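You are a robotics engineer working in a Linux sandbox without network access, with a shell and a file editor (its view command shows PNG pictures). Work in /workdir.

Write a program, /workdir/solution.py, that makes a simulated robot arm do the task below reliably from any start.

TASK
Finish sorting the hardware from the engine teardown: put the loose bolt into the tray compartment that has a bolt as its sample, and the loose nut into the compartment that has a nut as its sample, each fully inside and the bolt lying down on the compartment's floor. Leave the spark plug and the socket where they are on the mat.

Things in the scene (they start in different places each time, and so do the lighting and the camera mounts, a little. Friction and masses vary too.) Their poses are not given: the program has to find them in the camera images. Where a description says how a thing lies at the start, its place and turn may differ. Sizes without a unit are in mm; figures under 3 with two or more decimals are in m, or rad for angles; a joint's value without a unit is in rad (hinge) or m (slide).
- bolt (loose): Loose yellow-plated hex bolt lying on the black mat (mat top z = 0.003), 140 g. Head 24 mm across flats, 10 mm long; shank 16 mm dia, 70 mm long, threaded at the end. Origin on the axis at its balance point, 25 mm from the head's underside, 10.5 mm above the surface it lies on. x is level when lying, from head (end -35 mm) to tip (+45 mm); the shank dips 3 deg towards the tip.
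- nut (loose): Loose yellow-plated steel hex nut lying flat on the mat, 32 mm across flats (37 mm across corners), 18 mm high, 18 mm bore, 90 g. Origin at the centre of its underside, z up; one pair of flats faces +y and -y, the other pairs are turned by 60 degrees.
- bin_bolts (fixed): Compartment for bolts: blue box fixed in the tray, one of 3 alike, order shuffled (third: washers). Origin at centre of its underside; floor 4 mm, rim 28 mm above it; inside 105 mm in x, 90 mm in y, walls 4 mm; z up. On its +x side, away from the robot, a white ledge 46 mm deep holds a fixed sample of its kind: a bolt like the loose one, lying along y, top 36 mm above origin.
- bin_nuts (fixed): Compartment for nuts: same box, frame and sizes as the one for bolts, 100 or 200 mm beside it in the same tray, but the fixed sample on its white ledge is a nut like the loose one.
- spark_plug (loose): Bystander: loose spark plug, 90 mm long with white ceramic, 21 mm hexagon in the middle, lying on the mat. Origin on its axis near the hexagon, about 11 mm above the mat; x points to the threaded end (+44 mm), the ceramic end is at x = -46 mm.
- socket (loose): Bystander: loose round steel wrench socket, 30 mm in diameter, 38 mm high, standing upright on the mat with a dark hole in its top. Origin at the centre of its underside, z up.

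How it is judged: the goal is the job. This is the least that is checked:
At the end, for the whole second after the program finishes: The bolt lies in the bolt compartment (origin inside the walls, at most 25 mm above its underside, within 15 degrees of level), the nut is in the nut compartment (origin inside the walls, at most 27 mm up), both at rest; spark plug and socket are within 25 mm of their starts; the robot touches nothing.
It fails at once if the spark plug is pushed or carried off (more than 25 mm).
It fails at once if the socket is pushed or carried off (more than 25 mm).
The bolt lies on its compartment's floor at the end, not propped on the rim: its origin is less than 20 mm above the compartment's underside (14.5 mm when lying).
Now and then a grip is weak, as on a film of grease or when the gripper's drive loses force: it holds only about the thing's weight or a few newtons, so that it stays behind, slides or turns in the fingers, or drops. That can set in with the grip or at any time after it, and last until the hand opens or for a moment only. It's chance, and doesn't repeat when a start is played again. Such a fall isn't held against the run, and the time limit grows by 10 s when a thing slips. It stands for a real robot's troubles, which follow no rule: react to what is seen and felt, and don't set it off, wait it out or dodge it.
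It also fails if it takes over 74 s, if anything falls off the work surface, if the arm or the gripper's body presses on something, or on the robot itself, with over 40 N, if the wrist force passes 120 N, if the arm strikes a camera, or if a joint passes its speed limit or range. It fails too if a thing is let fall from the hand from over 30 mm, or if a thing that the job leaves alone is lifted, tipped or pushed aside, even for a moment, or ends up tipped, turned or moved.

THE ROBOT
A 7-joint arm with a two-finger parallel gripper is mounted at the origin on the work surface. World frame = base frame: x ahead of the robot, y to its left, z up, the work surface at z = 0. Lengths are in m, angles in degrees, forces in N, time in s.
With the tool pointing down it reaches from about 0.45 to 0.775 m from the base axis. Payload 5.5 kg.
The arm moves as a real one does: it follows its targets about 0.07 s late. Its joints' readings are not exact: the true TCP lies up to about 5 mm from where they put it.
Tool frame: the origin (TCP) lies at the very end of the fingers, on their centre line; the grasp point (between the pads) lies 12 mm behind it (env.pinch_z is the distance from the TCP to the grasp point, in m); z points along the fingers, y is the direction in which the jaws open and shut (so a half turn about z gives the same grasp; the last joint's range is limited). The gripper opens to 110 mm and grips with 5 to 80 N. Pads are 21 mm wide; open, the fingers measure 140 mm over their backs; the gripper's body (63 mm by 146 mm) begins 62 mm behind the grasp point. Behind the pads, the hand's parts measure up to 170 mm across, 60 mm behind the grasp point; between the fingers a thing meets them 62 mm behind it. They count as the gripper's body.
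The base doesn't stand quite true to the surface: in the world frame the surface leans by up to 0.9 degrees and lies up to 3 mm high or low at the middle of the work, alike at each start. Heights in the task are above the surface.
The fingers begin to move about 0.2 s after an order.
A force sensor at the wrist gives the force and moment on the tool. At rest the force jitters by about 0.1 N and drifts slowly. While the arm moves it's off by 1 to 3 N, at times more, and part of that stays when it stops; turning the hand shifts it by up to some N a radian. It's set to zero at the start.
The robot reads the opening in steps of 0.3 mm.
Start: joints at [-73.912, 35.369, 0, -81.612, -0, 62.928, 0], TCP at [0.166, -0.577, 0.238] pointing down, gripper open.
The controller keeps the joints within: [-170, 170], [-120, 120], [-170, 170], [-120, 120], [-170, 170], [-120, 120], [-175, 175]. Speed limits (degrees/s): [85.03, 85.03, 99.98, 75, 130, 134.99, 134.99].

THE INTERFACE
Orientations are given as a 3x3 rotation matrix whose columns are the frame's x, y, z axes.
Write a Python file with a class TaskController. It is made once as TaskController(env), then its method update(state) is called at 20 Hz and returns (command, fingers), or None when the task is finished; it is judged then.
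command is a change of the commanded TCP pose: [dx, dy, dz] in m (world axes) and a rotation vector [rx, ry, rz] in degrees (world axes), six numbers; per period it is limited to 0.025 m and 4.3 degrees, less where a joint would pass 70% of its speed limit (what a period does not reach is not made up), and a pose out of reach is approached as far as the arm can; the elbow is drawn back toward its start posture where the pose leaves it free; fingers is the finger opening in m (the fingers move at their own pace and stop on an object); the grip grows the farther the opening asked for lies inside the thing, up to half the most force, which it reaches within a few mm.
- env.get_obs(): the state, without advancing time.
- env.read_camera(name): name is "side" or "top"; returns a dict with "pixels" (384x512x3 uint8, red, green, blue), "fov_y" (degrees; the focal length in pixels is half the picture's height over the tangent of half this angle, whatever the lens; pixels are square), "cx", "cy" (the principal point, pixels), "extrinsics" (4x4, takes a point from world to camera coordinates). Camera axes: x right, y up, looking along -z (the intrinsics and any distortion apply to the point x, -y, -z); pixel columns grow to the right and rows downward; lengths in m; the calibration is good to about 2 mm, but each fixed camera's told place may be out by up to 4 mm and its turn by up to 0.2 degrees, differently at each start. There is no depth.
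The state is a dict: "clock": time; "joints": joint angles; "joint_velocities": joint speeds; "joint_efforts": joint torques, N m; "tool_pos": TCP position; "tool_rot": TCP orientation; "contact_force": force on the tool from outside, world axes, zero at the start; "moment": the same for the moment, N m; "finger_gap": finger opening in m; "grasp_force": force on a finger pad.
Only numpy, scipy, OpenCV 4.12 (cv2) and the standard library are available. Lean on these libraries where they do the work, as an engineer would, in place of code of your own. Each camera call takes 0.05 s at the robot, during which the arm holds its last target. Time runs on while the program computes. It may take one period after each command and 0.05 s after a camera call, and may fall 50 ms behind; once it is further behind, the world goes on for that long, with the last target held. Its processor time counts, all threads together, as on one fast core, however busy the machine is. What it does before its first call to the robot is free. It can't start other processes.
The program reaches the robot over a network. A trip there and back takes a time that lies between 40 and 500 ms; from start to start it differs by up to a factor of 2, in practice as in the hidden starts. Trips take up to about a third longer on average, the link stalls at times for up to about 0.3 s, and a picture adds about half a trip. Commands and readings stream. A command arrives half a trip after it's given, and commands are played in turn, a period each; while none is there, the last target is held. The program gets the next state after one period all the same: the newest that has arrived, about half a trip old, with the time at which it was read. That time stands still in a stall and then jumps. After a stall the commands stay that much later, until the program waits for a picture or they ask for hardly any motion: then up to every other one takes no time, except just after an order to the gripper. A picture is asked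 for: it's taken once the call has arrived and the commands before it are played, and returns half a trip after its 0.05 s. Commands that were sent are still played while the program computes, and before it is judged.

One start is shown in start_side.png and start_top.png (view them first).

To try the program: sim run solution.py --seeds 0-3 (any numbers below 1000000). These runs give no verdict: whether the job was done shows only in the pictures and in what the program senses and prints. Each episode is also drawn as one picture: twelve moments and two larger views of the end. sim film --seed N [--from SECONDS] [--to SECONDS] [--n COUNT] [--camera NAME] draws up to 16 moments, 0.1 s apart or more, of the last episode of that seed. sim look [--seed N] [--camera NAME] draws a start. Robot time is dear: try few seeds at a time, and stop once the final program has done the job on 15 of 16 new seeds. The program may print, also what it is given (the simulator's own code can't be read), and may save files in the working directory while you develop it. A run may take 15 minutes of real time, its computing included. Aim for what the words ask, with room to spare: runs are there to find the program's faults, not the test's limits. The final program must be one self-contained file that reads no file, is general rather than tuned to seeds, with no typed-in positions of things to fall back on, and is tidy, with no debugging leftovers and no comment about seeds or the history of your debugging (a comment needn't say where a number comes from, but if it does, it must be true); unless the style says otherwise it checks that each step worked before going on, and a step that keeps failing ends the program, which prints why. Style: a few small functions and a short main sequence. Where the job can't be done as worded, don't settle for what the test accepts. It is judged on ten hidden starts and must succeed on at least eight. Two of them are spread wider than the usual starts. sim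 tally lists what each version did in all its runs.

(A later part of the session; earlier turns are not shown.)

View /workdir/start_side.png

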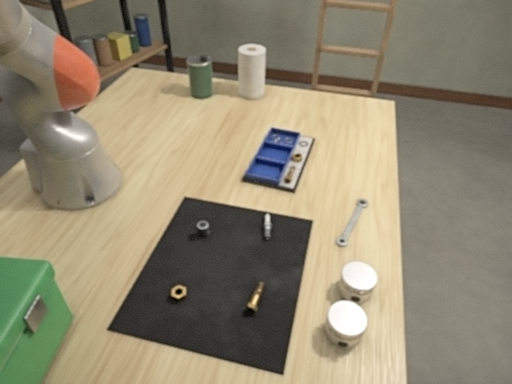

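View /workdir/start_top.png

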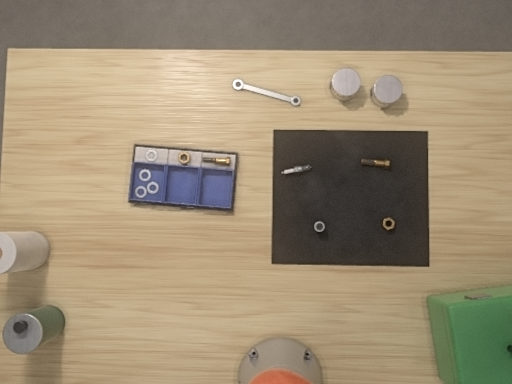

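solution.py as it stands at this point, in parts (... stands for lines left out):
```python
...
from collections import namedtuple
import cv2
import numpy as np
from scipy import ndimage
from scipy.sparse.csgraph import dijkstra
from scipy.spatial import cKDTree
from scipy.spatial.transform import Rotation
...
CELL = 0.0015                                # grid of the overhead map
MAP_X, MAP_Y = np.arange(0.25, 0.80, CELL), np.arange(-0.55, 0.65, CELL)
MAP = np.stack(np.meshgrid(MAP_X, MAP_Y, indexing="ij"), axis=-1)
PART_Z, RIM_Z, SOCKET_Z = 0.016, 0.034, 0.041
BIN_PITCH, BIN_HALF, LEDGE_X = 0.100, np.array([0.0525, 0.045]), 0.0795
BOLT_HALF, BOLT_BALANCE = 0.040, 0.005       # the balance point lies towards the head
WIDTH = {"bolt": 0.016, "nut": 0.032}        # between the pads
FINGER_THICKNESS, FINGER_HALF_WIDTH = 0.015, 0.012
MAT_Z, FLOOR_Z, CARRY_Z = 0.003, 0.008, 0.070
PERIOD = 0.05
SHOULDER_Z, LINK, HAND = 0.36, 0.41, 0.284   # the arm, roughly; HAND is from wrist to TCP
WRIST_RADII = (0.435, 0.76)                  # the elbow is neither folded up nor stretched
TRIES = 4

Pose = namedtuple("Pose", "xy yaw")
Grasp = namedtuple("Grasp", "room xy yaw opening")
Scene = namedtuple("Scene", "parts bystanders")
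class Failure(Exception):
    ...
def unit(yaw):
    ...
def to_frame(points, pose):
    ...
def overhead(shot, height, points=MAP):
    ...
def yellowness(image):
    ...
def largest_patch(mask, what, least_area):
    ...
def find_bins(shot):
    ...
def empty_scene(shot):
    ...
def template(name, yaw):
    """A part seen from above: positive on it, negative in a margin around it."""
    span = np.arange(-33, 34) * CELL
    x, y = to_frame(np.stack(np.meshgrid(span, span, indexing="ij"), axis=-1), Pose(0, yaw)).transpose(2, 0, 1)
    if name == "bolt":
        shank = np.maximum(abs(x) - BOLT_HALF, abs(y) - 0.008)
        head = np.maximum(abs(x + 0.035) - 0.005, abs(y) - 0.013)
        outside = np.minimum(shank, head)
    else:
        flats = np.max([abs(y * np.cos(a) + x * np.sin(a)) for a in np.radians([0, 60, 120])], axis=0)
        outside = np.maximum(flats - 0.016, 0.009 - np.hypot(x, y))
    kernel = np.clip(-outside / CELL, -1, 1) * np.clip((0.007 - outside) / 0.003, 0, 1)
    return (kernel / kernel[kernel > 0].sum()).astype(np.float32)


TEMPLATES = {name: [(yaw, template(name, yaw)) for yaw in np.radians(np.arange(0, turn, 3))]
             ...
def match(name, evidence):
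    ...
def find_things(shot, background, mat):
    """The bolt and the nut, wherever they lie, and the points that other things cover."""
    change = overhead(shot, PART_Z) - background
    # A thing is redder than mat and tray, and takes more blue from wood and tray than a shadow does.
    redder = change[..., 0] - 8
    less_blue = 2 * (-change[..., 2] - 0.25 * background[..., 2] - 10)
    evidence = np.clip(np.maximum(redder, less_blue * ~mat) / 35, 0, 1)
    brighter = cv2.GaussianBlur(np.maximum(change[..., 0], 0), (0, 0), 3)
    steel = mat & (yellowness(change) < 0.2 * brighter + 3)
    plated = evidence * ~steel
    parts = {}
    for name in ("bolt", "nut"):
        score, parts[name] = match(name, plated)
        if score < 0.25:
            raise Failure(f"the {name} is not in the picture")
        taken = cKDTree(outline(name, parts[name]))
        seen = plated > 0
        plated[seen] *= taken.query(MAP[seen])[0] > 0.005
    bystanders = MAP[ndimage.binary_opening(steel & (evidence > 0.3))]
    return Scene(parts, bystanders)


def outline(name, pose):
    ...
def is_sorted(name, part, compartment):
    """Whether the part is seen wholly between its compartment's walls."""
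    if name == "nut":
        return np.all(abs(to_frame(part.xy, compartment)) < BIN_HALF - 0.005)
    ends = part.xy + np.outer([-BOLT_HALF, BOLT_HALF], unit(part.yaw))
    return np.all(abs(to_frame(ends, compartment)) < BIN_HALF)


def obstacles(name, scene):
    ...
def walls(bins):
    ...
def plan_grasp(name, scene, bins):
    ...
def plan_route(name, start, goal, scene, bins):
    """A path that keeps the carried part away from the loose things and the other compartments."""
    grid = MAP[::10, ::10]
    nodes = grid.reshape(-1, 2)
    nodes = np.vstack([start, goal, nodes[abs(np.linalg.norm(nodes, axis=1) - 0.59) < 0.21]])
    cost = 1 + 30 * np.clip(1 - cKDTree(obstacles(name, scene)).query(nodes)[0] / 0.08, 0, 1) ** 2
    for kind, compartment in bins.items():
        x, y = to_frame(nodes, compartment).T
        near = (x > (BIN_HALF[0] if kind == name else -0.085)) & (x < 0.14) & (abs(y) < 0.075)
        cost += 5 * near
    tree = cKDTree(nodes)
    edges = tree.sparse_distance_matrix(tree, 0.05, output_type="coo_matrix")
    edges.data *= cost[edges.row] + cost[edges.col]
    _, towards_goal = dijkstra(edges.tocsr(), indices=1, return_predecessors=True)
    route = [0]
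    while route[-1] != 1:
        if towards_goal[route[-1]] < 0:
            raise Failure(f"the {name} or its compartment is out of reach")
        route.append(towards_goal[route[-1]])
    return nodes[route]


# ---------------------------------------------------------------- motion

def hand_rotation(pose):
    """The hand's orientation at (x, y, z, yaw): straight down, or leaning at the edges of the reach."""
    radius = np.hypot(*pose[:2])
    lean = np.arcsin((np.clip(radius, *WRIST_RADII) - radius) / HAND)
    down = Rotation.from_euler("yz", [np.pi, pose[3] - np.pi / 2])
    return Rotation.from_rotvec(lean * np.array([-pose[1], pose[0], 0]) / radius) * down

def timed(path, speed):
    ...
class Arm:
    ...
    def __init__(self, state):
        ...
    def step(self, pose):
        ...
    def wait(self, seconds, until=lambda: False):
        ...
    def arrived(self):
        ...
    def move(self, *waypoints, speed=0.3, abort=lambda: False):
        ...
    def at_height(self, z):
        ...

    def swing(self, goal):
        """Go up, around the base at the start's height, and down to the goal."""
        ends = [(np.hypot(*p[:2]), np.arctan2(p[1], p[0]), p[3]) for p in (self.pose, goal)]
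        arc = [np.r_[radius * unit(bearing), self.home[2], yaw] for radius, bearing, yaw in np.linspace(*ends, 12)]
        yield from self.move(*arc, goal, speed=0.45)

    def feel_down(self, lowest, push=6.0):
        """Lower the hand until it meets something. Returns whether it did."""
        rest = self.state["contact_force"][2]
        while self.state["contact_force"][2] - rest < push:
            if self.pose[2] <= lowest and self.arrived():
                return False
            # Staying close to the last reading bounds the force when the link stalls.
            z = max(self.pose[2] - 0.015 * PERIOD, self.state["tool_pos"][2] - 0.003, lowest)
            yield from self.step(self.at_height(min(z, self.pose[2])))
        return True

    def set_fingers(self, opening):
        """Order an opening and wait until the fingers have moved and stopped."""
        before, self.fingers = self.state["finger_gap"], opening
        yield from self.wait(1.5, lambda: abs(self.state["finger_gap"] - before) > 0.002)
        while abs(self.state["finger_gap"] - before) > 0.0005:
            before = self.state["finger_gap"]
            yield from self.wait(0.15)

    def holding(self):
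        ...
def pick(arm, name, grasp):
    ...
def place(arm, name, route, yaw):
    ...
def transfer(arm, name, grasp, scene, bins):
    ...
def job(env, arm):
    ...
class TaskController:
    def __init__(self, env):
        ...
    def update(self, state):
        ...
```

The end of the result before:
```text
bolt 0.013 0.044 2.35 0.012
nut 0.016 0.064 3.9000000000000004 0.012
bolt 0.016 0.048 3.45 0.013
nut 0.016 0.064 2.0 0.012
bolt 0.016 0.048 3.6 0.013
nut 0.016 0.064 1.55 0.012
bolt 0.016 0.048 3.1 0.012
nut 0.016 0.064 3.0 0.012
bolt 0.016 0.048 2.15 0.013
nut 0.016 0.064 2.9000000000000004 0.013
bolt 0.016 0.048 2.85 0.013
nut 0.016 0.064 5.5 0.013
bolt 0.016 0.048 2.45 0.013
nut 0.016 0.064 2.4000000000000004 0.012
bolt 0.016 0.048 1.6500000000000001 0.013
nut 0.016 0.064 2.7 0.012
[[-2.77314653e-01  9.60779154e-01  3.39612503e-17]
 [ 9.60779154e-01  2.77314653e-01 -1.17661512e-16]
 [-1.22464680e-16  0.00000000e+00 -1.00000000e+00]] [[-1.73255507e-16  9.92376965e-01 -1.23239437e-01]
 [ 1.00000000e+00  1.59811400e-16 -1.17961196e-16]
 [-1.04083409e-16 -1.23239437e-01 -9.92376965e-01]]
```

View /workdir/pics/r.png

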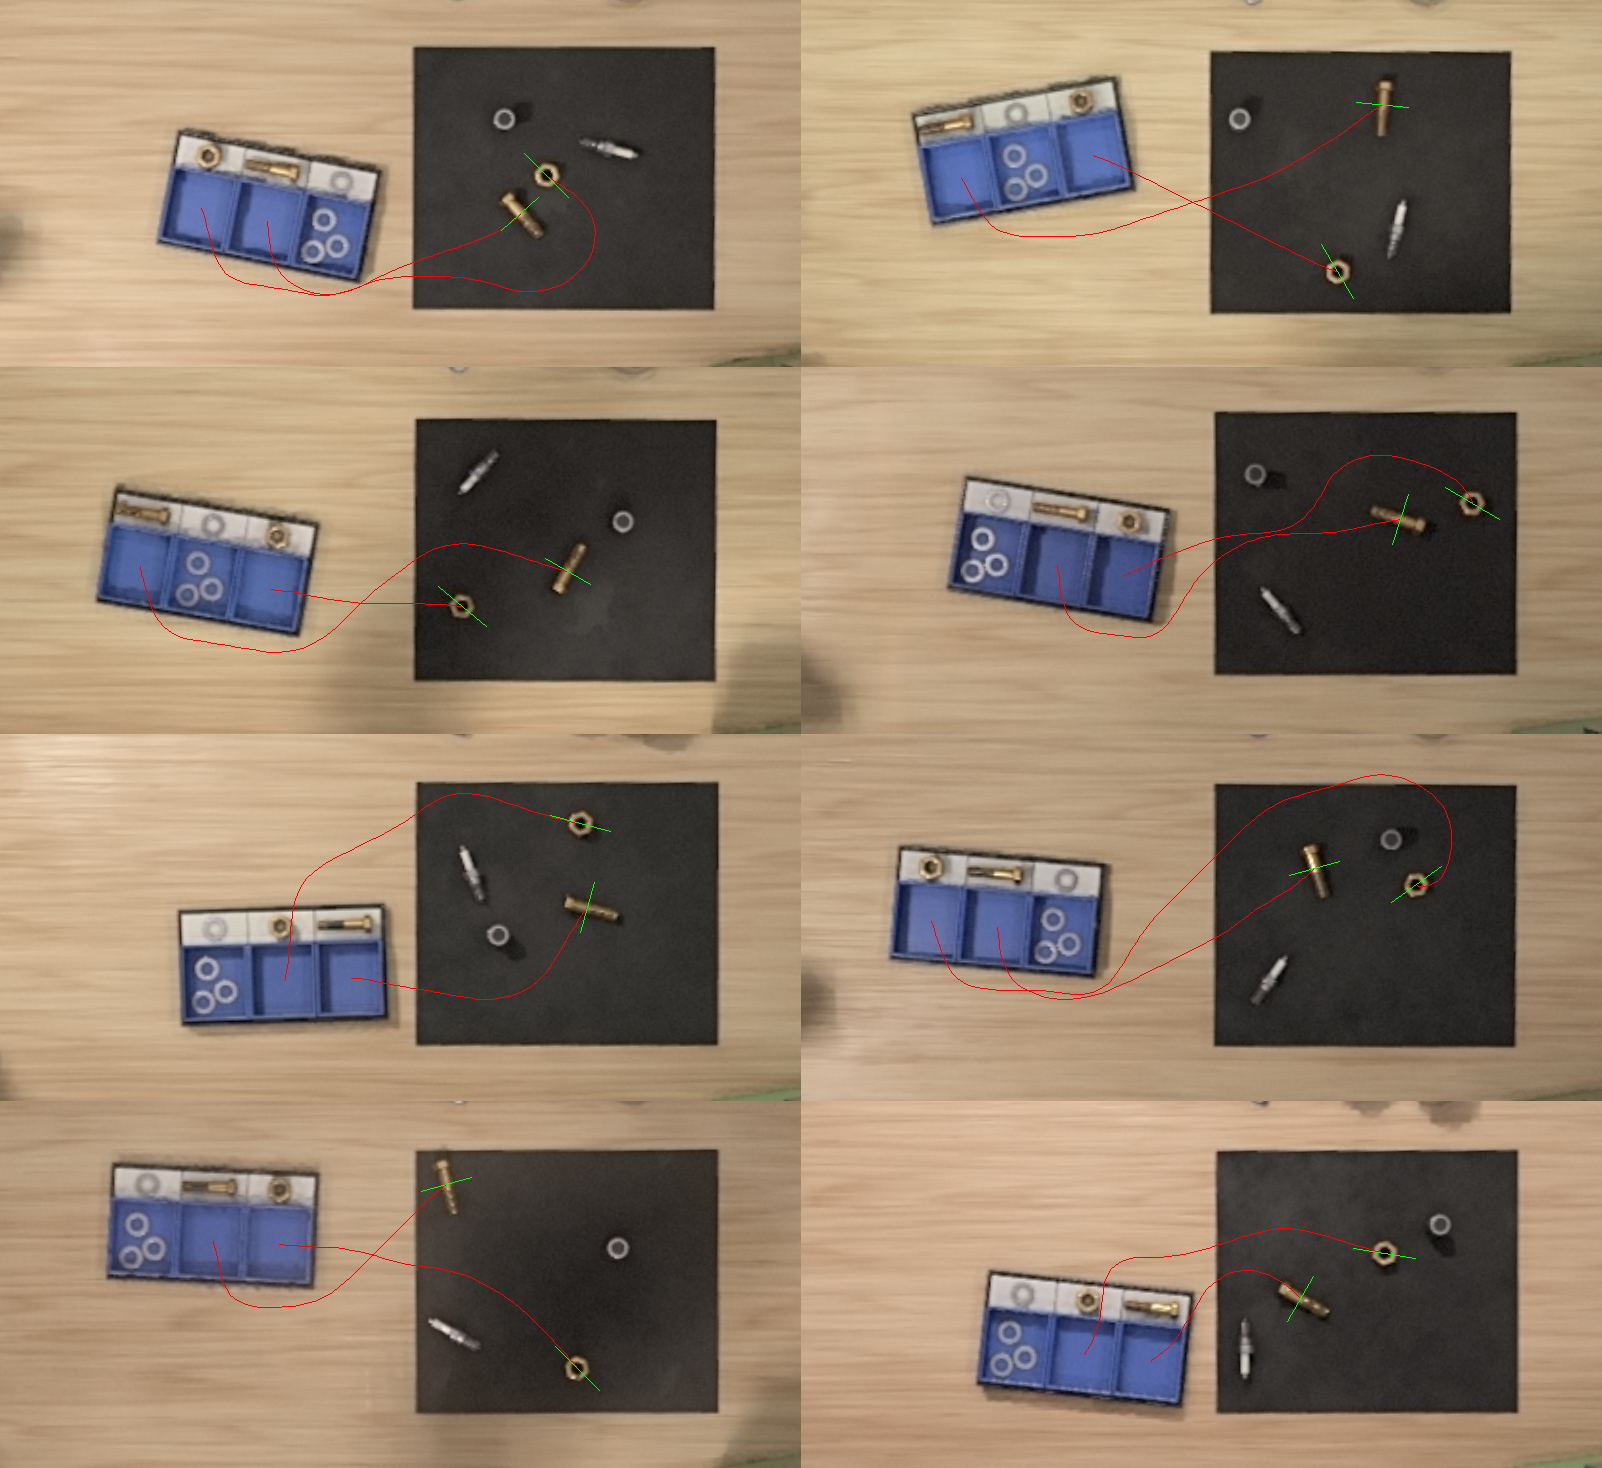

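```bash
cd /workdir; time sim run dev.py --seeds 0; ls pics
```

```text
seed 0: ran (24.21 s, 0.29 s of it while the program computed)
  peaks (forces smoothed over 0.04 s; joint_speed as a share of its limit): {'wrist_N': 111.7, 'joint_speed': 0.53}
  printed:
    log 219625541
    0.0 find_bins ('bolt', array([0.4669, 0.2499]), -11.2) ('nut', array([0.4863, 0.348 ]), -11.2)
    0.0 match bolt 0.9 [ 0.475 -0.133] 222
    0.0 match nut 0.73 [ 0.5365 -0.169 ] 15
    0.0 plan_grasp bolt room 0.013 open 0.044
    0.0 plan_grasp nut room 0.016 open 0.064
    6.1 touch True [ 0.5365 -0.169  -0.0005] [-7.3119  2.7335 30.9291] [ 0.2982  1.6257 -0.0053]
    7.3 fingers 0.000 gap 0.0317 F 40.0
    17.3 touch True [0.4862 0.348  0.0075] [-3.4991 -2.0451 17.3065] [-0.5221  0.6034 -0.0189]
    18.4 fingers 0.044 gap 0.0437 F 0.0
    22.4 match bolt 0.89 [ 0.475 -0.133] 222
    22.4 match nut 0.16 [0.49   0.3575] 21
    Stopped: the nut is not in the picture.
seed 0 drawn, picture: /workdir/pics/film_9_0.png
1 run
film_9_0.png
look_1.png
look_2.png
m_side.png
m_top.png
r.png
r0.png
r1.png

real	0m22.020s
user	0m0.034s
sys	0m0.000s
```

View /workdir/pics/film_9_0.png

```bash
cd /workdir; cat > lg.py <<'E'
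import pickle,sys,numpy as np
np.set_printoptions(precision=2,suppress=True,linewidth=200)
L=pickle.load(open(f'd/run{sys.argv[1]}.pkl','rb'))
for a,b in zip(sys.argv[2::2],sys.argv[3::2]):
  for s,p,f in L['s']:
    if float(a)<=s['clock']<=float(b): print('%.2f cmd %.1f z %.1f dxy'%(s['clock'],p[2]*1e3,s['tool_pos'][2]*1e3),(s['tool_pos'][:2]-p[:2])*1e3,'F',s['contact_force'],'M',s['moment'],'gap %.1f %.1f'%(s['finger_gap']*1e3,s['grasp_force']))
  print()
E
python3 lg.py 219625541 2.6 3.6 5.6 8.6 16.8 18.6
cat > v4.py <<'E'
import pickle,sys,cv2,numpy as np
L=pickle.load(open(f'd/run{sys.argv[1]}.pkl','rb'))
ims=[cv2.resize(r['pixels'][...,::-1][80:300,100:400],None,fx=3,fy=3,interpolation=cv2.INTER_CUBIC) for n,t,r in L['shots']]
cv2.imwrite('pics/r.png',np.vstack([np.hstack(ims[:2]),np.hstack(ims[2:4])]))
a,b=[r['pixels'].astype(float) for n,t,r in L['shots'] if n=='top'][:2]
print(a.mean((0,1)),b.mean((0,1)),(a-b)[60:120,20:200].std())
E
python3 v4.py 219625541
```

View /workdir/pics/r.png

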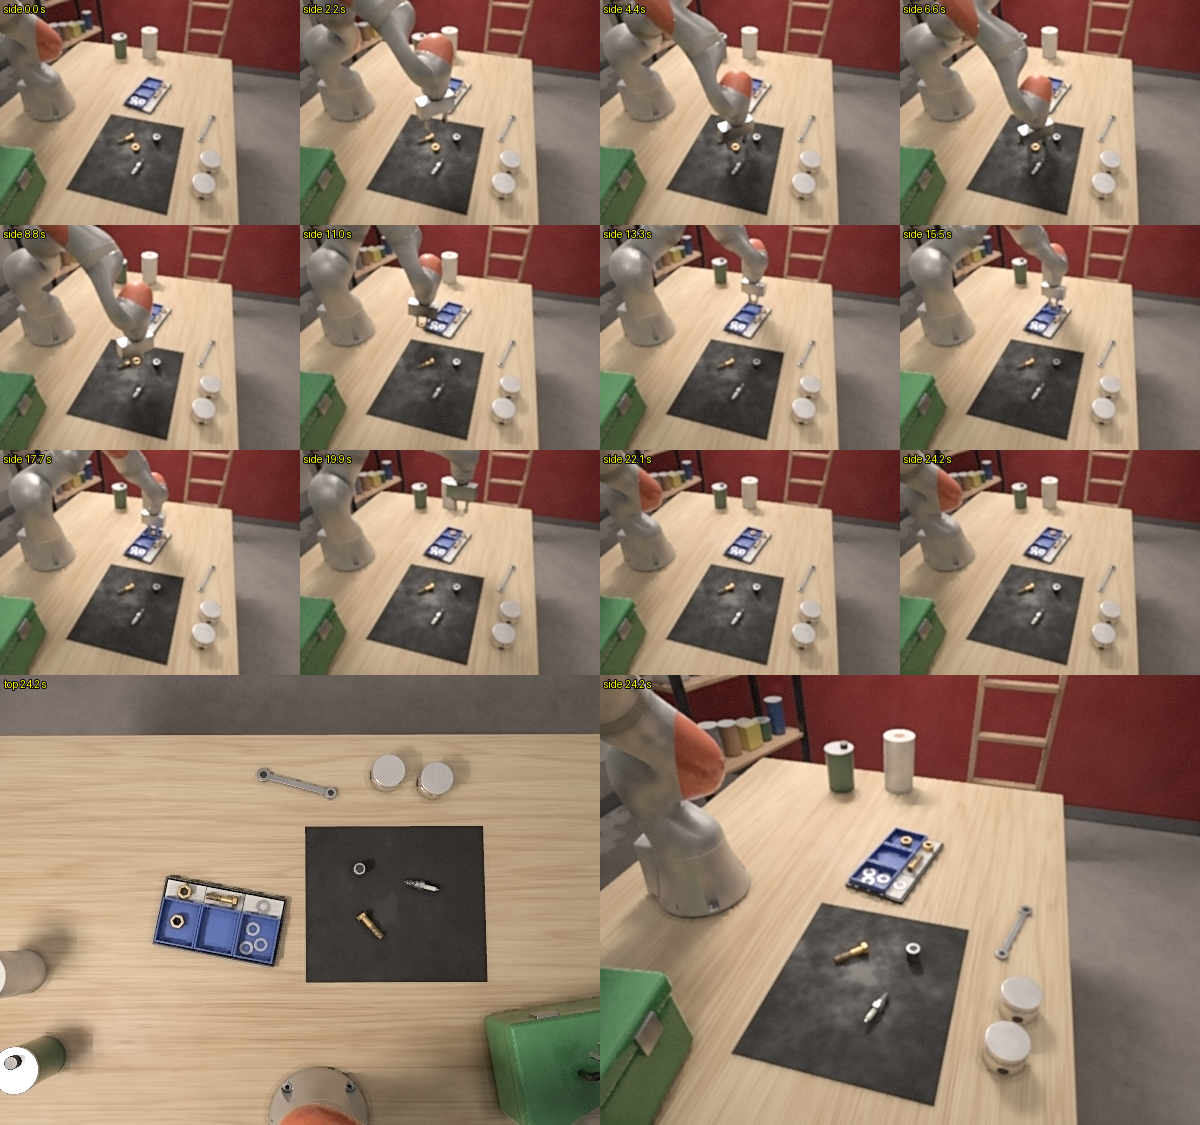

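```text
2.64 cmd 38.5 z 39.9 dxy [-0.3   0.11] F [-0.37  0.16 -1.2 ] M [-0.  0. -0.] gap 64.0 0.0
2.69 cmd 37.7 z 39.8 dxy [-0.16  0.07] F [-0.21  0.14 -0.15] M [-0.02 -0.    0.01] gap 64.0 0.0
2.74 cmd 37.0 z 39.9 dxy [-0.06  0.03] F [-0.3   0.01 -0.14] M [-0.   -0.   -0.01] gap 64.0 0.0
2.78 cmd 36.8 z 39.8 dxy [0.   0.01] F [ 0.15  0.03 -0.01] M [-0.01  0.01  0.  ] gap 64.0 0.0
2.83 cmd 36.4 z 39.4 dxy [ 0.03 -0.  ] F [-0.31  0.1   0.09] M [-0.01  0.01 -0.  ] gap 64.0 0.0
2.89 cmd 35.6 z 38.4 dxy [ 0.01 -0.  ] F [-0.36 -0.39  0.1 ] M [-0.    0.01 -0.  ] gap 64.0 0.0
2.94 cmd 34.9 z 37.6 dxy [0.01 0.  ] F [ 0.11  0.22 -0.06] M [-0.01  0.01 -0.  ] gap 64.0 0.0
2.98 cmd 34.1 z 37.1 dxy [-0.02  0.  ] F [-0.25  0.04 -0.23] M [-0.01  0.01  0.  ] gap 64.0 0.0
3.03 cmd 33.7 z 36.7 dxy [-0.02  0.01] F [-0.19 -0.21 -0.15] M [-0.01  0.01 -0.  ] gap 64.0 0.0
3.08 cmd 33.4 z 36.4 dxy [0. 0.] F [-0.18  0.15  0.24] M [-0.01  0.   -0.01] gap 64.0 0.0
3.14 cmd 32.6 z 35.5 dxy [ 0.02 -0.  ] F [-0.12  0.03  0.01] M [-0.    0.01 -0.  ] gap 64.0 0.0
3.19 cmd 31.9 z 34.7 dxy [0.01 0.  ] F [-0.2  -0.25 -0.12] M [-0.    0.01 -0.  ] gap 64.0 0.0
3.24 cmd 31.1 z 34.1 dxy [-0.02  0.01] F [-0.41  0.08 -0.3 ] M [0.   0.02 0.  ] gap 64.0 0.0
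3.29 cmd 30.7 z 33.7 dxy [-0.02  0.01] F [-0.47  0.1  -0.17] M [ 0.    0.01 -0.  ] gap 64.0 0.0
3.34 cmd 30.2 z 33.2 dxy [0.01 0.  ] F [-0.28 -0.14  0.22] M [-0.01  0.   -0.  ] gap 64.0 0.0
3.39 cmd 29.5 z 32.5 dxy [ 0.01 -0.01] F [-0.31 -0.02  0.25] M [-0.02  0.01 -0.  ] gap 64.0 0.0
3.44 cmd 28.7 z 31.7 dxy [0.01 0.  ] F [-0.3   0.1   0.05] M [-0.01  0.01  0.01] gap 64.0 0.0
3.49 cmd 28.1 z 31.1 dxy [-0.01  0.01] F [-0.43  0.27 -0.12] M [-0.    0.02 -0.  ] gap 64.0 0.0
3.54 cmd 27.5 z 30.5 dxy [-0.01  0.01] F [-0.34  0.   -0.18] M [ 0.    0.02 -0.01] gap 64.0 0.0
3.59 cmd 27.0 z 30.0 dxy [0. 0.] F [-0.51  0.29  0.02] M [-0.    0.01 -0.01] gap 64.0 0.0

5.64 cmd 1.9 z 4.9 dxy [-0.  0.] F [-0.4   0.08  0.01] M [-0.    0.01 -0.  ] gap 64.0 0.0
5.69 cmd 1.3 z 4.3 dxy [0. 0.] F [-0.34  0.01  0.16] M [-0.    0.01  0.  ] gap 64.0 0.0
5.74 cmd 0.7 z 3.7 dxy [-0.01  0.  ] F [-0.   0.   0.2] M [ 0.    0.01 -0.01] gap 64.0 0.0
5.79 cmd 0.1 z 3.1 dxy [0.01 0.  ] F [-0.14 -0.36  0.45] M [-0.    0.01  0.01] gap 64.0 0.0
5.84 cmd -0.6 z 2.4 dxy [-0. -0.] F [ 0.02 -0.14 -0.04] M [ 0.  0. -0.] gap 64.0 0.0
5.89 cmd -1.2 z 1.8 dxy [0. 0.] F [-0.53 -0.1   0.24] M [-0.01  0.   -0.  ] gap 64.0 0.0
5.92 cmd -1.6 z 1.4 dxy [0.   0.01] F [-0.03  0.15  0.3 ] M [-0.01  0.01  0.  ] gap 64.0 0.0
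5.99 cmd -2.4 z 0.6 dxy [-0.    0.01] F [-0.08  0.48 -0.19] M [-0.01  0.   -0.  ] gap 64.0 0.0
6.04 cmd -3.1 z -0.1 dxy [-0.  0.] F [-0.11 -0.03  0.13] M [-0.01  0.01  0.01] gap 64.0 0.0
6.08 cmd -3.1 z -0.5 dxy [0. 0.] F [-7.31  2.73 30.93] M [ 0.3   1.63 -0.01] gap 64.0 15.5
6.14 cmd -2.4 z -0.6 dxy [ 0.04 -0.01] F [-13.97   4.42  51.71] M [0.78 2.83 0.  ] gap 64.0 25.8
6.17 cmd -1.8 z -0.7 dxy [ 0.04 -0.01] F [-17.57   5.43  63.23] M [1.01 3.45 0.  ] gap 64.0 31.5
6.24 cmd -1.1 z -0.9 dxy [ 0.09 -0.03] F [-30.07   9.34 106.73] M [1.9  5.84 0.02] gap 64.0 53.5
6.29 cmd -0.5 z -1.0 dxy [ 0.11 -0.04] F [-32.37   9.41 112.1 ] M [2.09 6.29 0.02] gap 64.0 56.1
6.34 cmd 0.2 z -0.8 dxy [ 0.09 -0.03] F [-27.14   8.16  89.56] M [1.74 5.34 0.02] gap 64.0 44.9
6.39 cmd 0.8 z -0.7 dxy [ 0.06 -0.02] F [-19.46   5.74  61.36] M [1.2  3.85 0.02] gap 64.0 30.7
6.44 cmd 1.5 z -0.5 dxy [ 0.03 -0.01] F [-11.89   3.88  34.48] M [0.66 2.38 0.01] gap 64.0 17.3
6.47 cmd 1.5 z -0.4 dxy [ 0.01 -0.  ] F [-6.88  2.63 17.74] M [0.31 1.42 0.01] gap 64.0 8.7
6.54 cmd 1.5 z -0.1 dxy [ 0.03 -0.01] F [-0.33  0.03 -0.25] M [-0.01 -0.02 -0.01] gap 64.0 0.0
6.58 cmd 1.5 z 0.3 dxy [ 0.02 -0.01] F [-0.3   0.06  0.08] M [-0.    0.01  0.  ] gap 64.0 0.0
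6.62 cmd 1.5 z 0.8 dxy [ 0.01 -0.  ] F [-0.64  0.12  0.01] M [-0.02  0.02 -0.01] gap 64.0 0.0
6.68 cmd 1.5 z 1.4 dxy [ 0.02 -0.01] F [ 0.09 -0.02  0.39] M [ 0.    0.01 -0.  ] gap 64.0 0.0
6.74 cmd 1.5 z 1.5 dxy [ 0.03 -0.01] F [-0.36  0.28  0.08] M [-0.01  0.01 -0.01] gap 64.0 0.0
6.79 cmd 1.5 z 1.5 dxy [ 0.01 -0.  ] F [-0.23  0.21  0.03] M [-0.01  0.02  0.  ] gap 64.0 0.0
6.83 cmd 1.5 z 1.5 dxy [0.01 0.  ] F [-0.16  0.24  0.11] M [-0.01  0.01  0.  ] gap 64.0 0.0
6.89 cmd 1.5 z 1.5 dxy [0. 0.] F [-0.23 -0.07  0.34] M [-0.01  0.01 -0.  ] gap 64.0 0.0
6.93 cmd 1.5 z 1.5 dxy [-0.  0.] F [-0.25  0.18  0.09] M [-0.    0.02 -0.  ] gap 63.4 0.0
6.99 cmd 1.5 z 1.5 dxy [-0.  0.] F [-0.04  0.28  0.1 ] M [-0.    0.01 -0.01] gap 49.8 0.0
7.04 cmd 1.5 z 1.5 dxy [-0.04 -0.03] F [-0.75  1.29  0.08] M [ 0.65 -0.33  0.03] gap 31.7 10.6
7.08 cmd 1.5 z 1.5 dxy [-0.01  0.  ] F [-0.13 -0.12 -0.48] M [-0.06  0.04  0.  ] gap 31.7 40.0
7.14 cmd 1.5 z 1.5 dxy [-0.02 -0.01] F [-0.24 -0.06 -0.11] M [-0.02  0.02  0.  ] gap 31.7 40.0
7.18 cmd 1.5 z 1.5 dxy [-0.01 -0.  ] F [-0.6   0.15 -0.23] M [-0.02  0.01  0.01] gap 31.7 40.0
7.24 cmd 1.5 z 1.5 dxy [-0.01 -0.  ] F [-0.16  0.08 -0.31] M [-0.02  0.   -0.01] gap 31.7 40.0
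7.29 cmd 1.5 z 1.5 dxy [-0.01 -0.01] F [-0.46  0.33 -0.46] M [-0.02  0.   -0.  ] gap 31.7 40.0
7.33 cmd 1.5 z 1.5 dxy [-0.01 -0.  ] F [-0.13  0.15 -0.22] M [-0.03 -0.01 -0.  ] gap 31.7 40.0
7.62 cmd 2.4 z 1.5 dxy [-0.   -0.01] F [-0.29  0.01 -0.74] M [-0.04 -0.01 -0.  ] gap 31.7 40.0
7.67 cmd 4.1 z 1.5 dxy [-0.   -0.01] F [-0.25 -0.12 -0.33] M [-0.07 -0.    0.01] gap 31.7 40.0
7.72 cmd 6.6 z 1.5 dxy [ 0.   -0.01] F [-0.39 -0.23 -0.31] M [-0.06 -0.02 -0.  ] gap 31.7 40.0
7.78 cmd 10.1 z 1.6 dxy [-0.04  0.  ] F [-0.47  0.27 -1.67] M [-0.    0.02 -0.01] gap 31.7 40.0
7.83 cmd 14.4 z 2.0 dxy [-0.07  0.02] F [ 0.01  0.12 -1.23] M [-0.01 -0.02  0.  ] gap 31.7 40.0
7.88 cmd 19.5 z 3.0 dxy [-0.1   0.03] F [-0.12  0.46 -2.  ] M [-0.01  0.    0.  ] gap 31.7 40.0
7.92 cmd 25.5 z 5.0 dxy [-0.13  0.05] F [-0.3   0.58 -1.32] M [-0.01 -0.01  0.  ] gap 31.7 40.0
7.97 cmd 31.5 z 7.3 dxy [-0.14  0.05] F [-0.47  0.09 -1.63] M [-0.01  0.02  0.  ] gap 31.7 40.0
8.01 cmd 37.5 z 10.2 dxy [-0.14  0.05] F [-0.6  -0.21 -1.69] M [-0.    0.01 -0.  ] gap 31.7 40.0
8.06 cmd 43.5 z 14.5 dxy [-0.14  0.05] F [-0.26  0.3  -2.06] M [-0.01  0.01 -0.  ] gap 31.7 40.0
8.12 cmd 49.5 z 21.6 dxy [-0.13  0.04] F [-0.83  0.14 -1.18] M [-0.    0.01 -0.  ] gap 31.7 40.0
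8.18 cmd 55.0 z 27.5 dxy [-0.08  0.03] F [-0.68  0.51 -0.82] M [-0.01  0.01  0.01] gap 31.7 40.0
8.22 cmd 59.6 z 32.5 dxy [-0.05  0.02] F [-0.76  0.27 -0.61] M [-0.02  0.01 -0.01] gap 31.7 40.0
8.28 cmd 63.4 z 39.6 dxy [-0.02  0.01] F [-0.03  0.17 -1.05] M [-0.01  0.03 -0.01] gap 31.7 40.0
8.32 cmd 66.4 z 45.6 dxy [-0.02  0.01] F [-0.36 -0.95 -0.41] M [-0.01  0.02 -0.01] gap 31.7 40.0
8.38 cmd 68.4 z 51.4 dxy [ 0.01 -0.  ] F [-0.53 -0.42 -0.74] M [-0.01  0.01  0.  ] gap 31.7 40.0
8.43 cmd 69.6 z 56.6 dxy [ 0.05 -0.02] F [-0.42 -0.15  0.03] M [0.01 0.02 0.  ] gap 31.7 40.0
8.47 cmd 70.0 z 60.9 dxy [ 0.06 -0.02] F [-0.74 -0.1   0.19] M [-0.02  0.01 -0.01] gap 31.7 40.0
8.52 cmd 70.0 z 63.9 dxy [ 0.08 -0.02] F [-0.61  0.39 -0.45] M [-0.02 -0.01  0.01] gap 31.7 40.0
8.57 cmd 70.0 z 67.1 dxy [ 0.07 -0.03] F [-0.38 -0.11 -0.48] M [-0.01  0.01  0.  ] gap 31.7 40.0

16.82 cmd 9.4 z 12.4 dxy [-0.01  0.  ] F [ 0.46  0.04 -0.56] M [-0.01 -0.03  0.  ] gap 31.7 40.0
16.86 cmd 8.9 z 11.9 dxy [-0.01 -0.01] F [ 0.46 -0.17 -0.72] M [-0.02 -0.01 -0.  ] gap 31.7 40.0
16.93 cmd 8.2 z 11.0 dxy [-0.03 -0.02] F [ 0.58 -0.11 -1.22] M [-0.02 -0.02 -0.  ] gap 31.7 40.0
16.98 cmd 7.6 z 10.6 dxy [-0.06 -0.04] F [ 0.18 -0.19 -0.73] M [-0.02 -0.02  0.01] gap 31.7 40.0
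17.02 cmd 7.3 z 10.3 dxy [-0.03 -0.02] F [ 0.22 -0.19 -0.41] M [-0.02 -0.01 -0.01] gap 31.7 40.0
17.07 cmd 6.7 z 9.7 dxy [-0.01 -0.01] F [ 0.33  0.12 -0.81] M [-0.02 -0.02  0.  ] gap 31.7 40.0
17.12 cmd 6.2 z 9.2 dxy [-0.03 -0.01] F [ 0.33 -0.1  -0.46] M [-0.02 -0.02 -0.01] gap 31.7 40.0
17.18 cmd 5.5 z 8.5 dxy [-0.02 -0.01] F [ 0.35  0.13 -0.77] M [-0.01 -0.01 -0.  ] gap 31.7 40.0
17.22 cmd 5.0 z 8.0 dxy [-0.03 -0.01] F [ 0.42 -0.09 -1.11] M [-0.01 -0.02  0.01] gap 31.7 40.0
17.27 cmd 5.0 z 7.5 dxy [-0.03  0.01] F [-3.5  -2.05 17.31] M [-0.52  0.6  -0.02] gap 31.7 40.0
17.32 cmd 5.5 z 7.4 dxy [0.06 0.08] F [-5.94 -4.19 29.91] M [-0.89  1.01 -0.02] gap 31.7 40.0
17.38 cmd 6.0 z 7.3 dxy [0.22 0.19] F [-10.69  -7.63  52.15] M [-1.55  1.88  0.02] gap 31.7 40.0
17.42 cmd 6.5 z 7.2 dxy [0.34 0.27] F [-14.44 -10.38  68.72] M [-2.06  2.7   0.04] gap 31.7 40.0
17.46 cmd 7.0 z 7.0 dxy [0.38 0.32] F [-17.04 -12.23  82.89] M [-2.4   3.47  0.05] gap 31.7 40.1
17.52 cmd 7.5 z 7.0 dxy [0.4  0.35] F [-18.56 -13.18  82.42] M [-2.53  3.83  0.07] gap 31.7 40.1
17.57 cmd 8.0 z 7.1 dxy [0.37 0.33] F [-14.52 -10.32  62.86] M [-1.96  3.01  0.06] gap 31.7 40.0
17.62 cmd 8.5 z 7.2 dxy [0.36 0.31] F [-9.07 -6.55 43.34] M [-1.24  2.    0.05] gap 31.7 40.0
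17.67 cmd 8.5 z 7.3 dxy [0.35 0.31] F [-5.03 -3.62 28.28] M [-0.67  1.19  0.05] gap 31.7 40.0
17.72 cmd 8.5 z 7.4 dxy [0.33 0.28] F [-0.84  0.22 11.17] M [-0.07  0.26  0.02] gap 31.7 40.0
17.77 cmd 8.5 z 7.6 dxy [0.26 0.21] F [ 0.25 -0.03 -0.58] M [ 0.   -0.03  0.  ] gap 31.7 40.0
17.82 cmd 8.5 z 7.8 dxy [0.04 0.04] F [-0.04 -0.36 -0.95] M [-0.03 -0.01  0.01] gap 31.7 40.0
17.88 cmd 8.5 z 8.3 dxy [-0.02 -0.01] F [ 0.28 -0.04 -0.78] M [-0.01 -0.01 -0.  ] gap 31.7 40.0
17.92 cmd 8.5 z 8.5 dxy [-0.01  0.  ] F [ 0.27  0.06 -0.58] M [-0.02 -0.02  0.  ] gap 31.7 40.0
17.97 cmd 8.5 z 8.5 dxy [-0.01 -0.  ] F [ 0.16 -0.22 -0.93] M [-0.02 -0.02 -0.  ] gap 31.7 40.0
18.02 cmd 8.5 z 8.5 dxy [-0.02 -0.01] F [ 0.   -0.   -1.13] M [-0.02 -0.02 -0.  ] gap 31.7 40.0
18.07 cmd 8.5 z 8.5 dxy [-0.02 -0.01] F [0.45 0.   0.14] M [-0.02 -0.02  0.  ] gap 36.1 0.0
18.12 cmd 8.5 z 8.5 dxy [-0.01  0.  ] F [0.47 0.08 0.03] M [-0.01 -0.02 -0.01] gap 40.7 0.0
18.17 cmd 8.5 z 8.5 dxy [-0.  0.] F [0.36 0.2  0.12] M [-0.02 -0.02 -0.  ] gap 42.5 0.0
18.23 cmd 8.5 z 8.5 dxy [-0.  0.] F [ 0.32 -0.29  0.13] M [-0.02 -0.01  0.  ] gap 43.4 0.0
18.27 cmd 8.5 z 8.5 dxy [-0.  0.] F [ 0.28  0.15 -0.12] M [-0.02 -0.02 -0.  ] gap 43.6 0.0
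18.32 cmd 8.5 z 8.5 dxy [0. 0.] F [ 0.34 -0.13  0.06] M [-0.02 -0.02  0.01] gap 43.6 0.0
18.35 cmd 8.5 z 8.5 dxy [0. 0.] F [ 0.3  -0.07 -0.06] M [-0.02 -0.01 -0.  ] gap 43.6 0.0
18.38 cmd 8.5 z 8.5 dxy [0.   0.01] F [0.13 0.14 0.1 ] M [-0.02 -0.02 -0.01] gap 43.6 0.0

[157.32850647 139.18262736 116.19730123] [157.40864054 139.23801676 116.19592285] 1.3006056058204116
```

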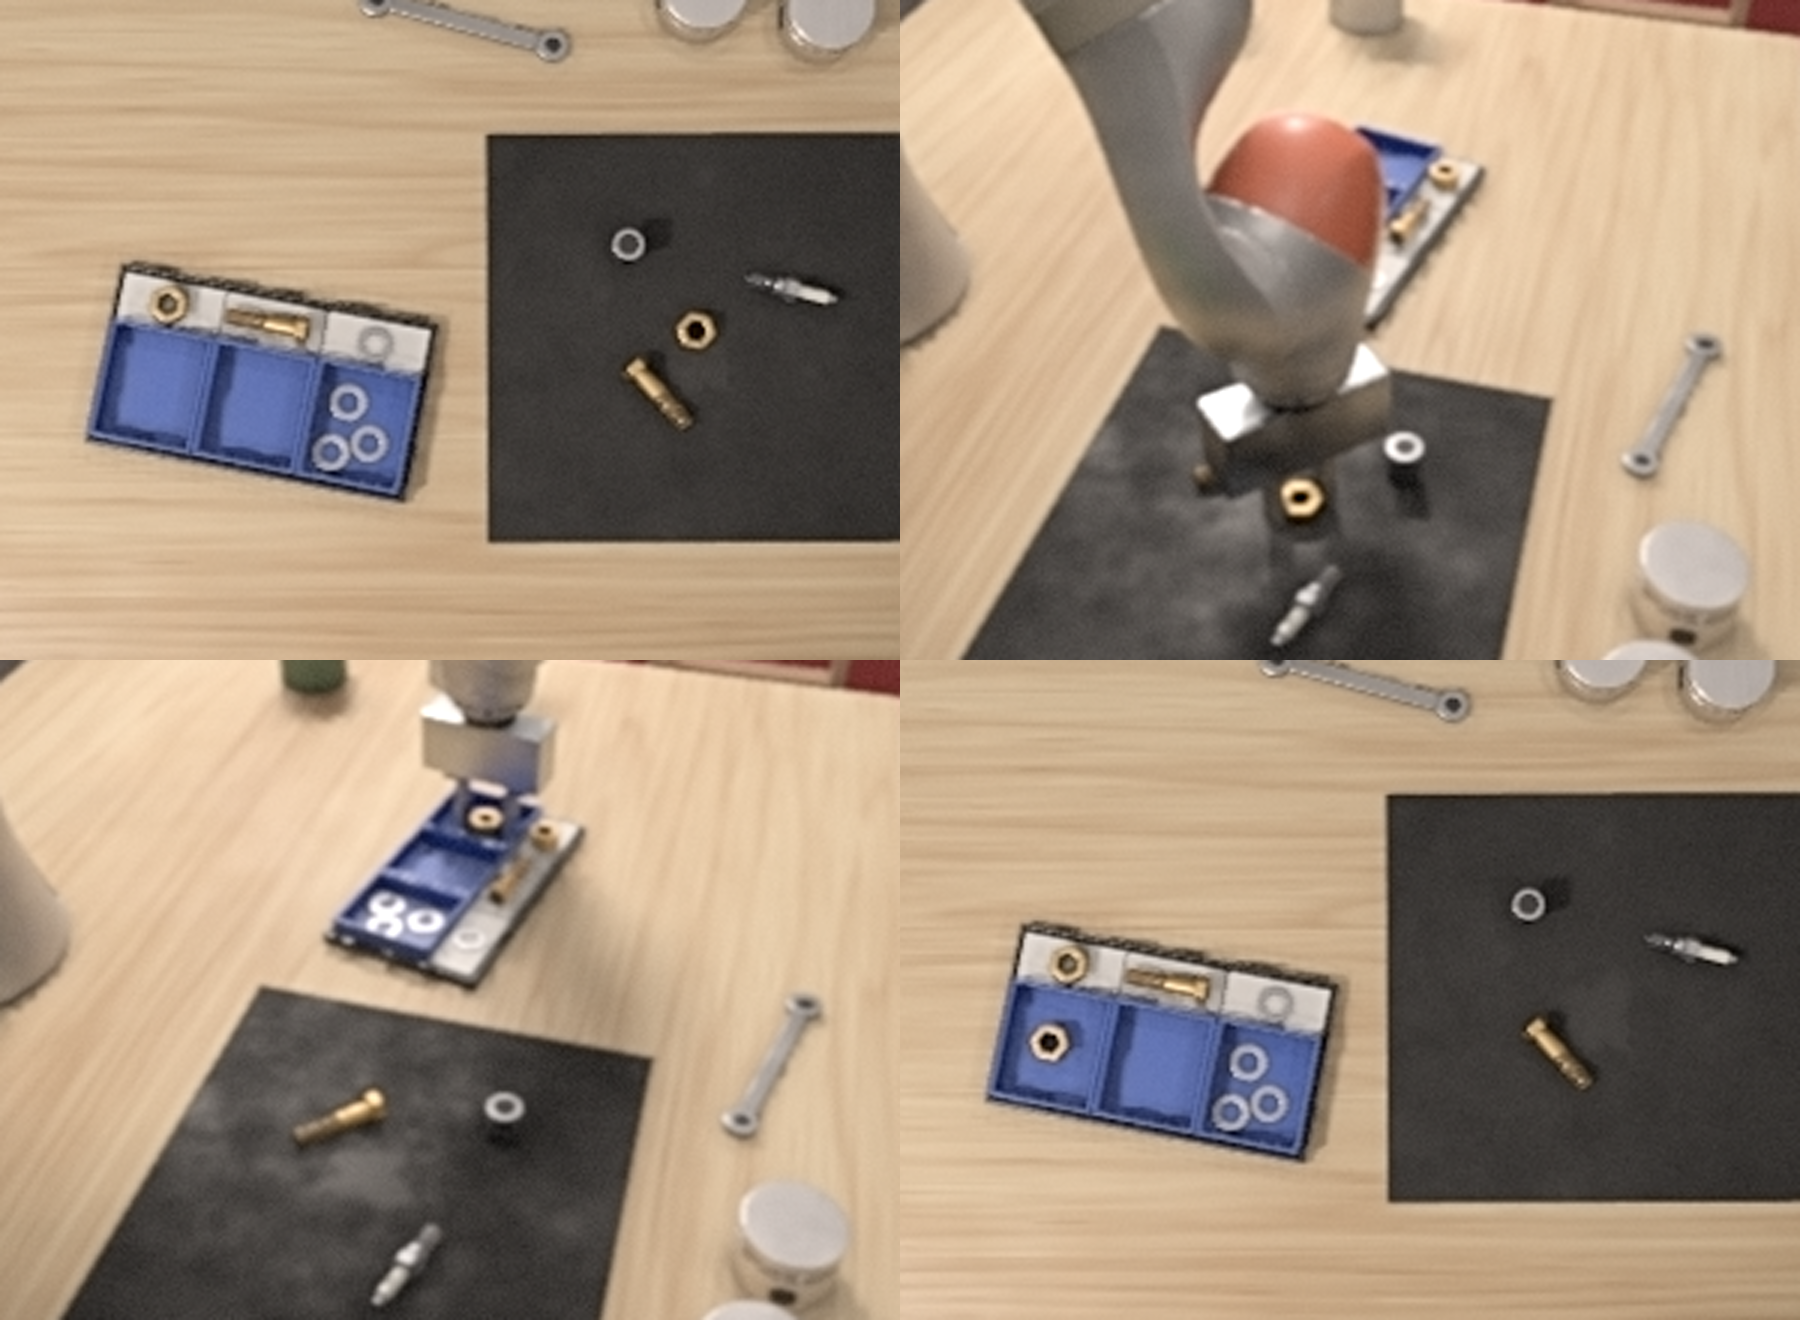

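```bash
cd /workdir; python3 - <<'E'
s=open('solution.py').read()
def rep(a,b):
    global s
    assert s.count(a)==1,a
    s=s.replace(a,b)
def between(a,b,new):
    global s
    i=s.index(a);j=s.index(b,i) if b else len(s)
    s=s[:i]+new+s[j:]
rep("        outside = np.maximum(flats - 0.016, 0.009 - np.hypot(x, y))\n","        outside = flats - 0.016\n")
rep("    return (kernel / kernel","    if name == \"nut\":\n        kernel[np.hypot(x, y) < 0.009] = 0\n    return (kernel / kernel")
between("    # A thing is redder","    brighter =",'''    # A thing is redder than mat and tray. On wood it takes away more blue than a shadow does.
    redder = change[..., 0] - 8
    less_blue = 2 * (-change[..., 2] - 0.25 * background[..., 2] - 10)
    pale = ~mat & (yellowness(background) > 0) & (background[..., 0] > 100)
    evidence = np.clip(np.where(pale, less_blue, redder) / 35, 0, 1)
''')
rep("MAT_Z, FLOOR_Z, CARRY_Z = 0.003, 0.008, 0.070","MAT_Z, FLOOR_Z, CARRY_Z = 0.003, 0.008, 0.080\nHEIGHT_DOUBT = 0.006                         # of a surface, as the arm reads it")
rep("1 + 30 * np.clip","1 + 20 * np.clip")
rep("cost += 5 * near","cost += near * np.where(x > BIN_HALF[0], 12, 4)")
rep('''

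# ---------------------------------------------------------------- motion''','''

def clear_spot(name, scene, mat):
    """A place well inside the mat and the reach, far from the other things."""
    spots = MAP[ndimage.binary_erosion(mat, iterations=50) & (np.linalg.norm(MAP, axis=2) > 0.48)][::20]
    return spots[np.argmax(cKDTree(obstacles(name, scene)).query(spots)[0])]


# ---------------------------------------------------------------- motion''')
between("    def feel_down","    def set_fingers",'''    def feel_down(self, surface, clearance):
        """Lower the hand until it meets something, then back off. Returns the contact's height or None."""
        rest, free = self.state["contact_force"][2], self.state["tool_pos"][2]
        while self.state["contact_force"][2] - rest < 5.0:
            free = self.state["tool_pos"][2]
            if free < surface - 3 * HEIGHT_DOUBT:
                return None
            # Contact is stiff, about 45 N/mm: the target's lead over the newest reading bounds
            # the force, however late that reading is.
            lead = 0.001 if free < surface + HEIGHT_DOUBT else 0.002
            yield from self.step(self.at_height(max(self.pose[2] - lead / 3, free - lead)))
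        contact = (free + self.state["tool_pos"][2]) / 2
        yield from self.step(self.at_height(contact + clearance))
        yield from self.wait(0.2)
        return contact

''')
between("def pick(","class TaskController",'''def pick(arm, grasp):
    """Grip the part with the fingertips just above what it lies on, and lift it. Returns whether it came."""
    arm.fingers = grasp.opening
    start = MAT_Z + 2 * HEIGHT_DOUBT if grasp.room > 0.010 else RIM_Z + 2 * HEIGHT_DOUBT
    yield from arm.swing(np.r_[grasp.xy, CARRY_Z, grasp.yaw], np.r_[grasp.xy, start, grasp.yaw])
    if (yield from arm.feel_down(MAT_Z, clearance=0.002)) is None:
        raise Failure("the fingers do not meet the surface")
    yield from arm.set_fingers(0.0)
    if arm.holding():
        yield from arm.move(arm.at_height(CARRY_Z), speed=0.12)
    return arm.holding()


def carry(arm, route, yaw):
    """Take the part along the route, turning it to the yaw. Returns whether it is still held."""
    yield from arm.move(arm.at_height(CARRY_Z))
    yaws = np.linspace(arm.pose[3], yaw, len(route))
    yield from arm.move(*[np.r_[xy, CARRY_Z, turn] for xy, turn in zip(route, yaws)],
                        speed=0.25, abort=lambda: not arm.holding())
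    return arm.holding()


def lower(arm, name, surface):
    """Lower the part, which may have slid or turned in the fingers. Returns the hand's height above the surface."""
    yield from arm.move(arm.at_height(surface + OVERHANG[name] + HEIGHT_DOUBT))
    contact = yield from arm.feel_down(surface + 0.002, clearance=0.0005)
    if contact is None:
        raise Failure(f"the {name} does not meet the surface")
    return contact - surface


def transfer(arm, name, grasp, scene, bins, mat):
    """One try at putting the part into its compartment."""
    compartment, part = bins[name], scene.parts[name]
    # The bolt goes along the compartment's long side, and so do the jaws that hold the nut.
    turn = (grasp.yaw - compartment.yaw) % np.pi
    final = np.pi / 2 if name == "bolt" else np.pi * round(turn / np.pi)
    target = compartment.xy + to_frame(grasp.xy, Pose(part.xy, turn - final))
    route = plan_route(name, grasp.xy, target, scene, bins)
    held = yield from pick(arm, grasp._replace(yaw=compartment.yaw + turn))
    if not (held and (yield from carry(arm, route, compartment.yaw + final))):
        print(f"The {name} slipped from the fingers.")
        return
    if (yield from lower(arm, name, FLOOR_Z)) > 0.018 and arm.holding():
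        print(f"The {name} does not reach the floor; taking it back to the mat for a new grip.")
        route = plan_route(name, target, clear_spot(name, scene, mat), scene, bins)
        if (yield from carry(arm, route, arm.pose[3])):
            yield from lower(arm, name, MAT_Z)
    if arm.holding():
        yield from arm.set_fingers(arm.state["finger_gap"] + 0.014)


def job(env, arm):
    """Look, move one part, clear the view and look again, until both are seen in their places."""
    shot = env.read_camera("top")
    bins = find_bins(shot)
    background, mat = empty_scene(shot)
    tries = {"bolt": 0, "nut": 0}
    while True:
        scene = find_things(shot, background, mat)
        grasps = {name: plan_grasp(name, scene, bins) for name, part in scene.parts.items()
                  if not is_sorted(name, part, bins[name])}
        if not grasps:
            print("Done: the bolt and the nut are seen in their compartments.")
            return
        name = max(grasps, key=lambda name: grasps[name].room)
        if grasps[name].room <= 0:
            raise Failure(f"there is no room for the fingers beside the {name}")
        if tries[name] == TRIES:
            raise Failure(f"the {name} is not in its compartment after {TRIES} tries")
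        tries[name] += 1
        yield from transfer(arm, name, grasps[name], scene, bins, mat)
        yield from arm.swing(arm.home)
        shot = env.read_camera("top")


''')
rep("FINGER_THICKNESS, F",'OVERHANG = {"bolt": 0.036, "nut": 0.014}     # how far a slipped part can stick out below the fingers\nFINGER_THICKNESS, F')
rep("np.r_[grasp.xy, CARRY_Z, grasp.yaw], np.r_[grasp.xy, start","np.r_[grasp.xy, start")
open('solution.py','w').write(s)
E
cat > t3.py <<'E'
import pickle,sys
import solution
from solution import *
rows=[]
for r in sys.argv[1:]:
  L=pickle.load(open(f'd/run{r}.pkl','rb'));S=[x for n,t,x in L['shots'] if n=='top']
  bg,mat=empty_scene(S[0]);bins=find_bins(S[0])
  for shot in S[1:]:
    ev=[];m=solution.match
    def mm(n,e): r=m(n,e);ev.append((n,e.copy(),r));print(n,round(r[0],2),r[1]);return r
    solution.match=mm
    try: find_things(shot,bg,mat)
    except Failure as f: print(f)
    solution.match=m
    im=overhead(shot,PART_Z)[...,::-1].astype(np.uint8);e=cv2.cvtColor((ev[0][1]*200).astype(np.uint8),cv2.COLOR_GRAY2BGR)
    for n,_,(sc,p) in ev:
        if p:
            P=outline(n,p);cv2.polylines(e,[cv2.convexHull(np.round((P[:,::-1]-[MAP_Y[0],MAP_X[0]])/CELL).astype(np.int32))],True,(0,0,255))
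    rows.append(np.hstack([im[::-1,::-1][30:,50:],e[::-1,::-1][30:,50:]]))
cv2.imwrite('pics/r.png',np.vstack(rows))
E
python3 t3.py 219625541
(cat solution.py; echo SIDE=False; cat hooks.py) > dev.py; sim run dev.py --seeds 1-2
```

```text
bolt 0.89 Pose(xy=array([ 0.475, -0.133]), yaw=np.float64(3.8746309394274117))
nut 0.87 Pose(xy=array([0.49 , 0.356]), yaw=np.float64(0.2617993877991494))
seed 1: ran (39.78 s, 0.42 s of it while the program computed)
  peaks (forces smoothed over 0.04 s; joint_speed as a share of its limit): {'wrist_N': 31.89, 'joint_speed': 0.65}
  printed:
    log 219744353
    0.0 find_bins ('bolt', array([0.532 , 0.4094]), 10.1) ('nut', array([0.567 , 0.2125]), 10.1)
    0.0 match bolt 0.85 [ 0.637  -0.2215] 174
    0.0 match nut 0.81 [ 0.3925 -0.154 ] 0
    0.0 plan_grasp bolt room 0.016 open 0.048
    0.0 plan_grasp nut room 0.016 open 0.064
    5.4 touch 2.4228582330969306e-05 [ 0.6421 -0.2221  0.002 ] [0.2263 0.2306 0.6278] [-0.0099 -0.0147 -0.0046]
    6.1 fingers 0.000 gap 0.0154 F 26.1
    15.9 touch 0.014166973011831462 [0.5369 0.4102 0.0146] [-0.0278  0.7545 -1.5514] [-0.0199 -0.0161 -0.0105]
    16.5 fingers 0.029 gap 0.0291 F 0.0
    20.3 match bolt 0.49 [0.5305 0.4235] 189
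    20.3 match nut 0.81 [ 0.3925 -0.154 ] 57
    20.3 plan_grasp nut room 0.016 open 0.064
    25.9 touch 0.001091728050683913 [ 0.3926 -0.154   0.0031] [0.1841 1.1866 0.4678] [-0.0269 -0.0679 -0.0178]
    26.5 fingers 0.000 gap 0.0317 F 39.8
    33.9 touch 0.010241570121671113 [0.567  0.2125 0.0107] [-0.6225  0.5626 -0.0298] [-0.0179  0.0008 -0.0124]
    34.6 fingers 0.046 gap 0.0457 F 0.0
    38.1 match bolt 0.49 [0.5305 0.4235] 189
    38.1 match nut 0.85 [0.5665 0.2165] 45
    Done: the bolt and the nut are seen in their compartments.
seed 2: ran (49.78 s, 0.41 s of it while the program computed)
  peaks (forces smoothed over 0.04 s; joint_speed as a share of its limit): {'wrist_N': 28.33, 'joint_speed': 0.57}
  printed:
    log 219744361
    0.0 find_bins ('bolt', array([0.5024, 0.2663]), -9.5) ('nut', array([0.486 , 0.1677]), -9.5)
    0.0 match bolt 0.9 [ 0.5725 -0.244 ] 72
    0.0 match nut 0.72 [ 0.595  -0.3565] 30
    0.0 plan_grasp bolt room 0.016 open 0.048
    0.0 plan_grasp nut room 0.016 open 0.064
    7.5 touch -0.00037425262967228073 [ 0.5709 -0.2488 -0.0002] [-0.0391  0.1473 -2.2871] [-0.0065 -0.0033 -0.0031]
    8.4 fingers 0.000 gap 0.0151 F 39.4
    22.7 touch 0.007845144663728109 [0.4975 0.2671 0.0083] [ 0.0045  0.0091 -0.8855] [-0.0098 -0.0205  0.002 ]
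    23.4 fingers 0.029 gap 0.0291 F 0.0
    26.9 match bolt 0.61 [0.502  0.2735] 348
    26.9 match nut 0.78 [ 0.595  -0.3565] 24
    26.9 plan_grasp nut room 0.016 open 0.064
    32.7 touch -0.0004174325201824749 [ 0.5949 -0.3565  0.0006] [-0.5304  0.2743  1.0202] [-0.0122  0.0062  0.0001]
    33.4 fingers 0.000 gap 0.0317 F 40.0
    44.0 touch 0.007666662464158048 [0.486  0.1677 0.008 ] [-0.1185 -0.5177 -0.6016] [-0.0242  0.0018 -0.0063]
    44.8 fingers 0.046 gap 0.0457 F 0.0
    48.0 match bolt 0.64 [0.502  0.2735] 348
    48.0 match nut 0.81 [0.493  0.1775] 21
    Done: the bolt and the nut are seen in their compartments.
seed 1 drawn, picture: /workdir/pics/film_11_1.png
seed 2 drawn, picture: /workdir/pics/film_11_2.png
2 run
```

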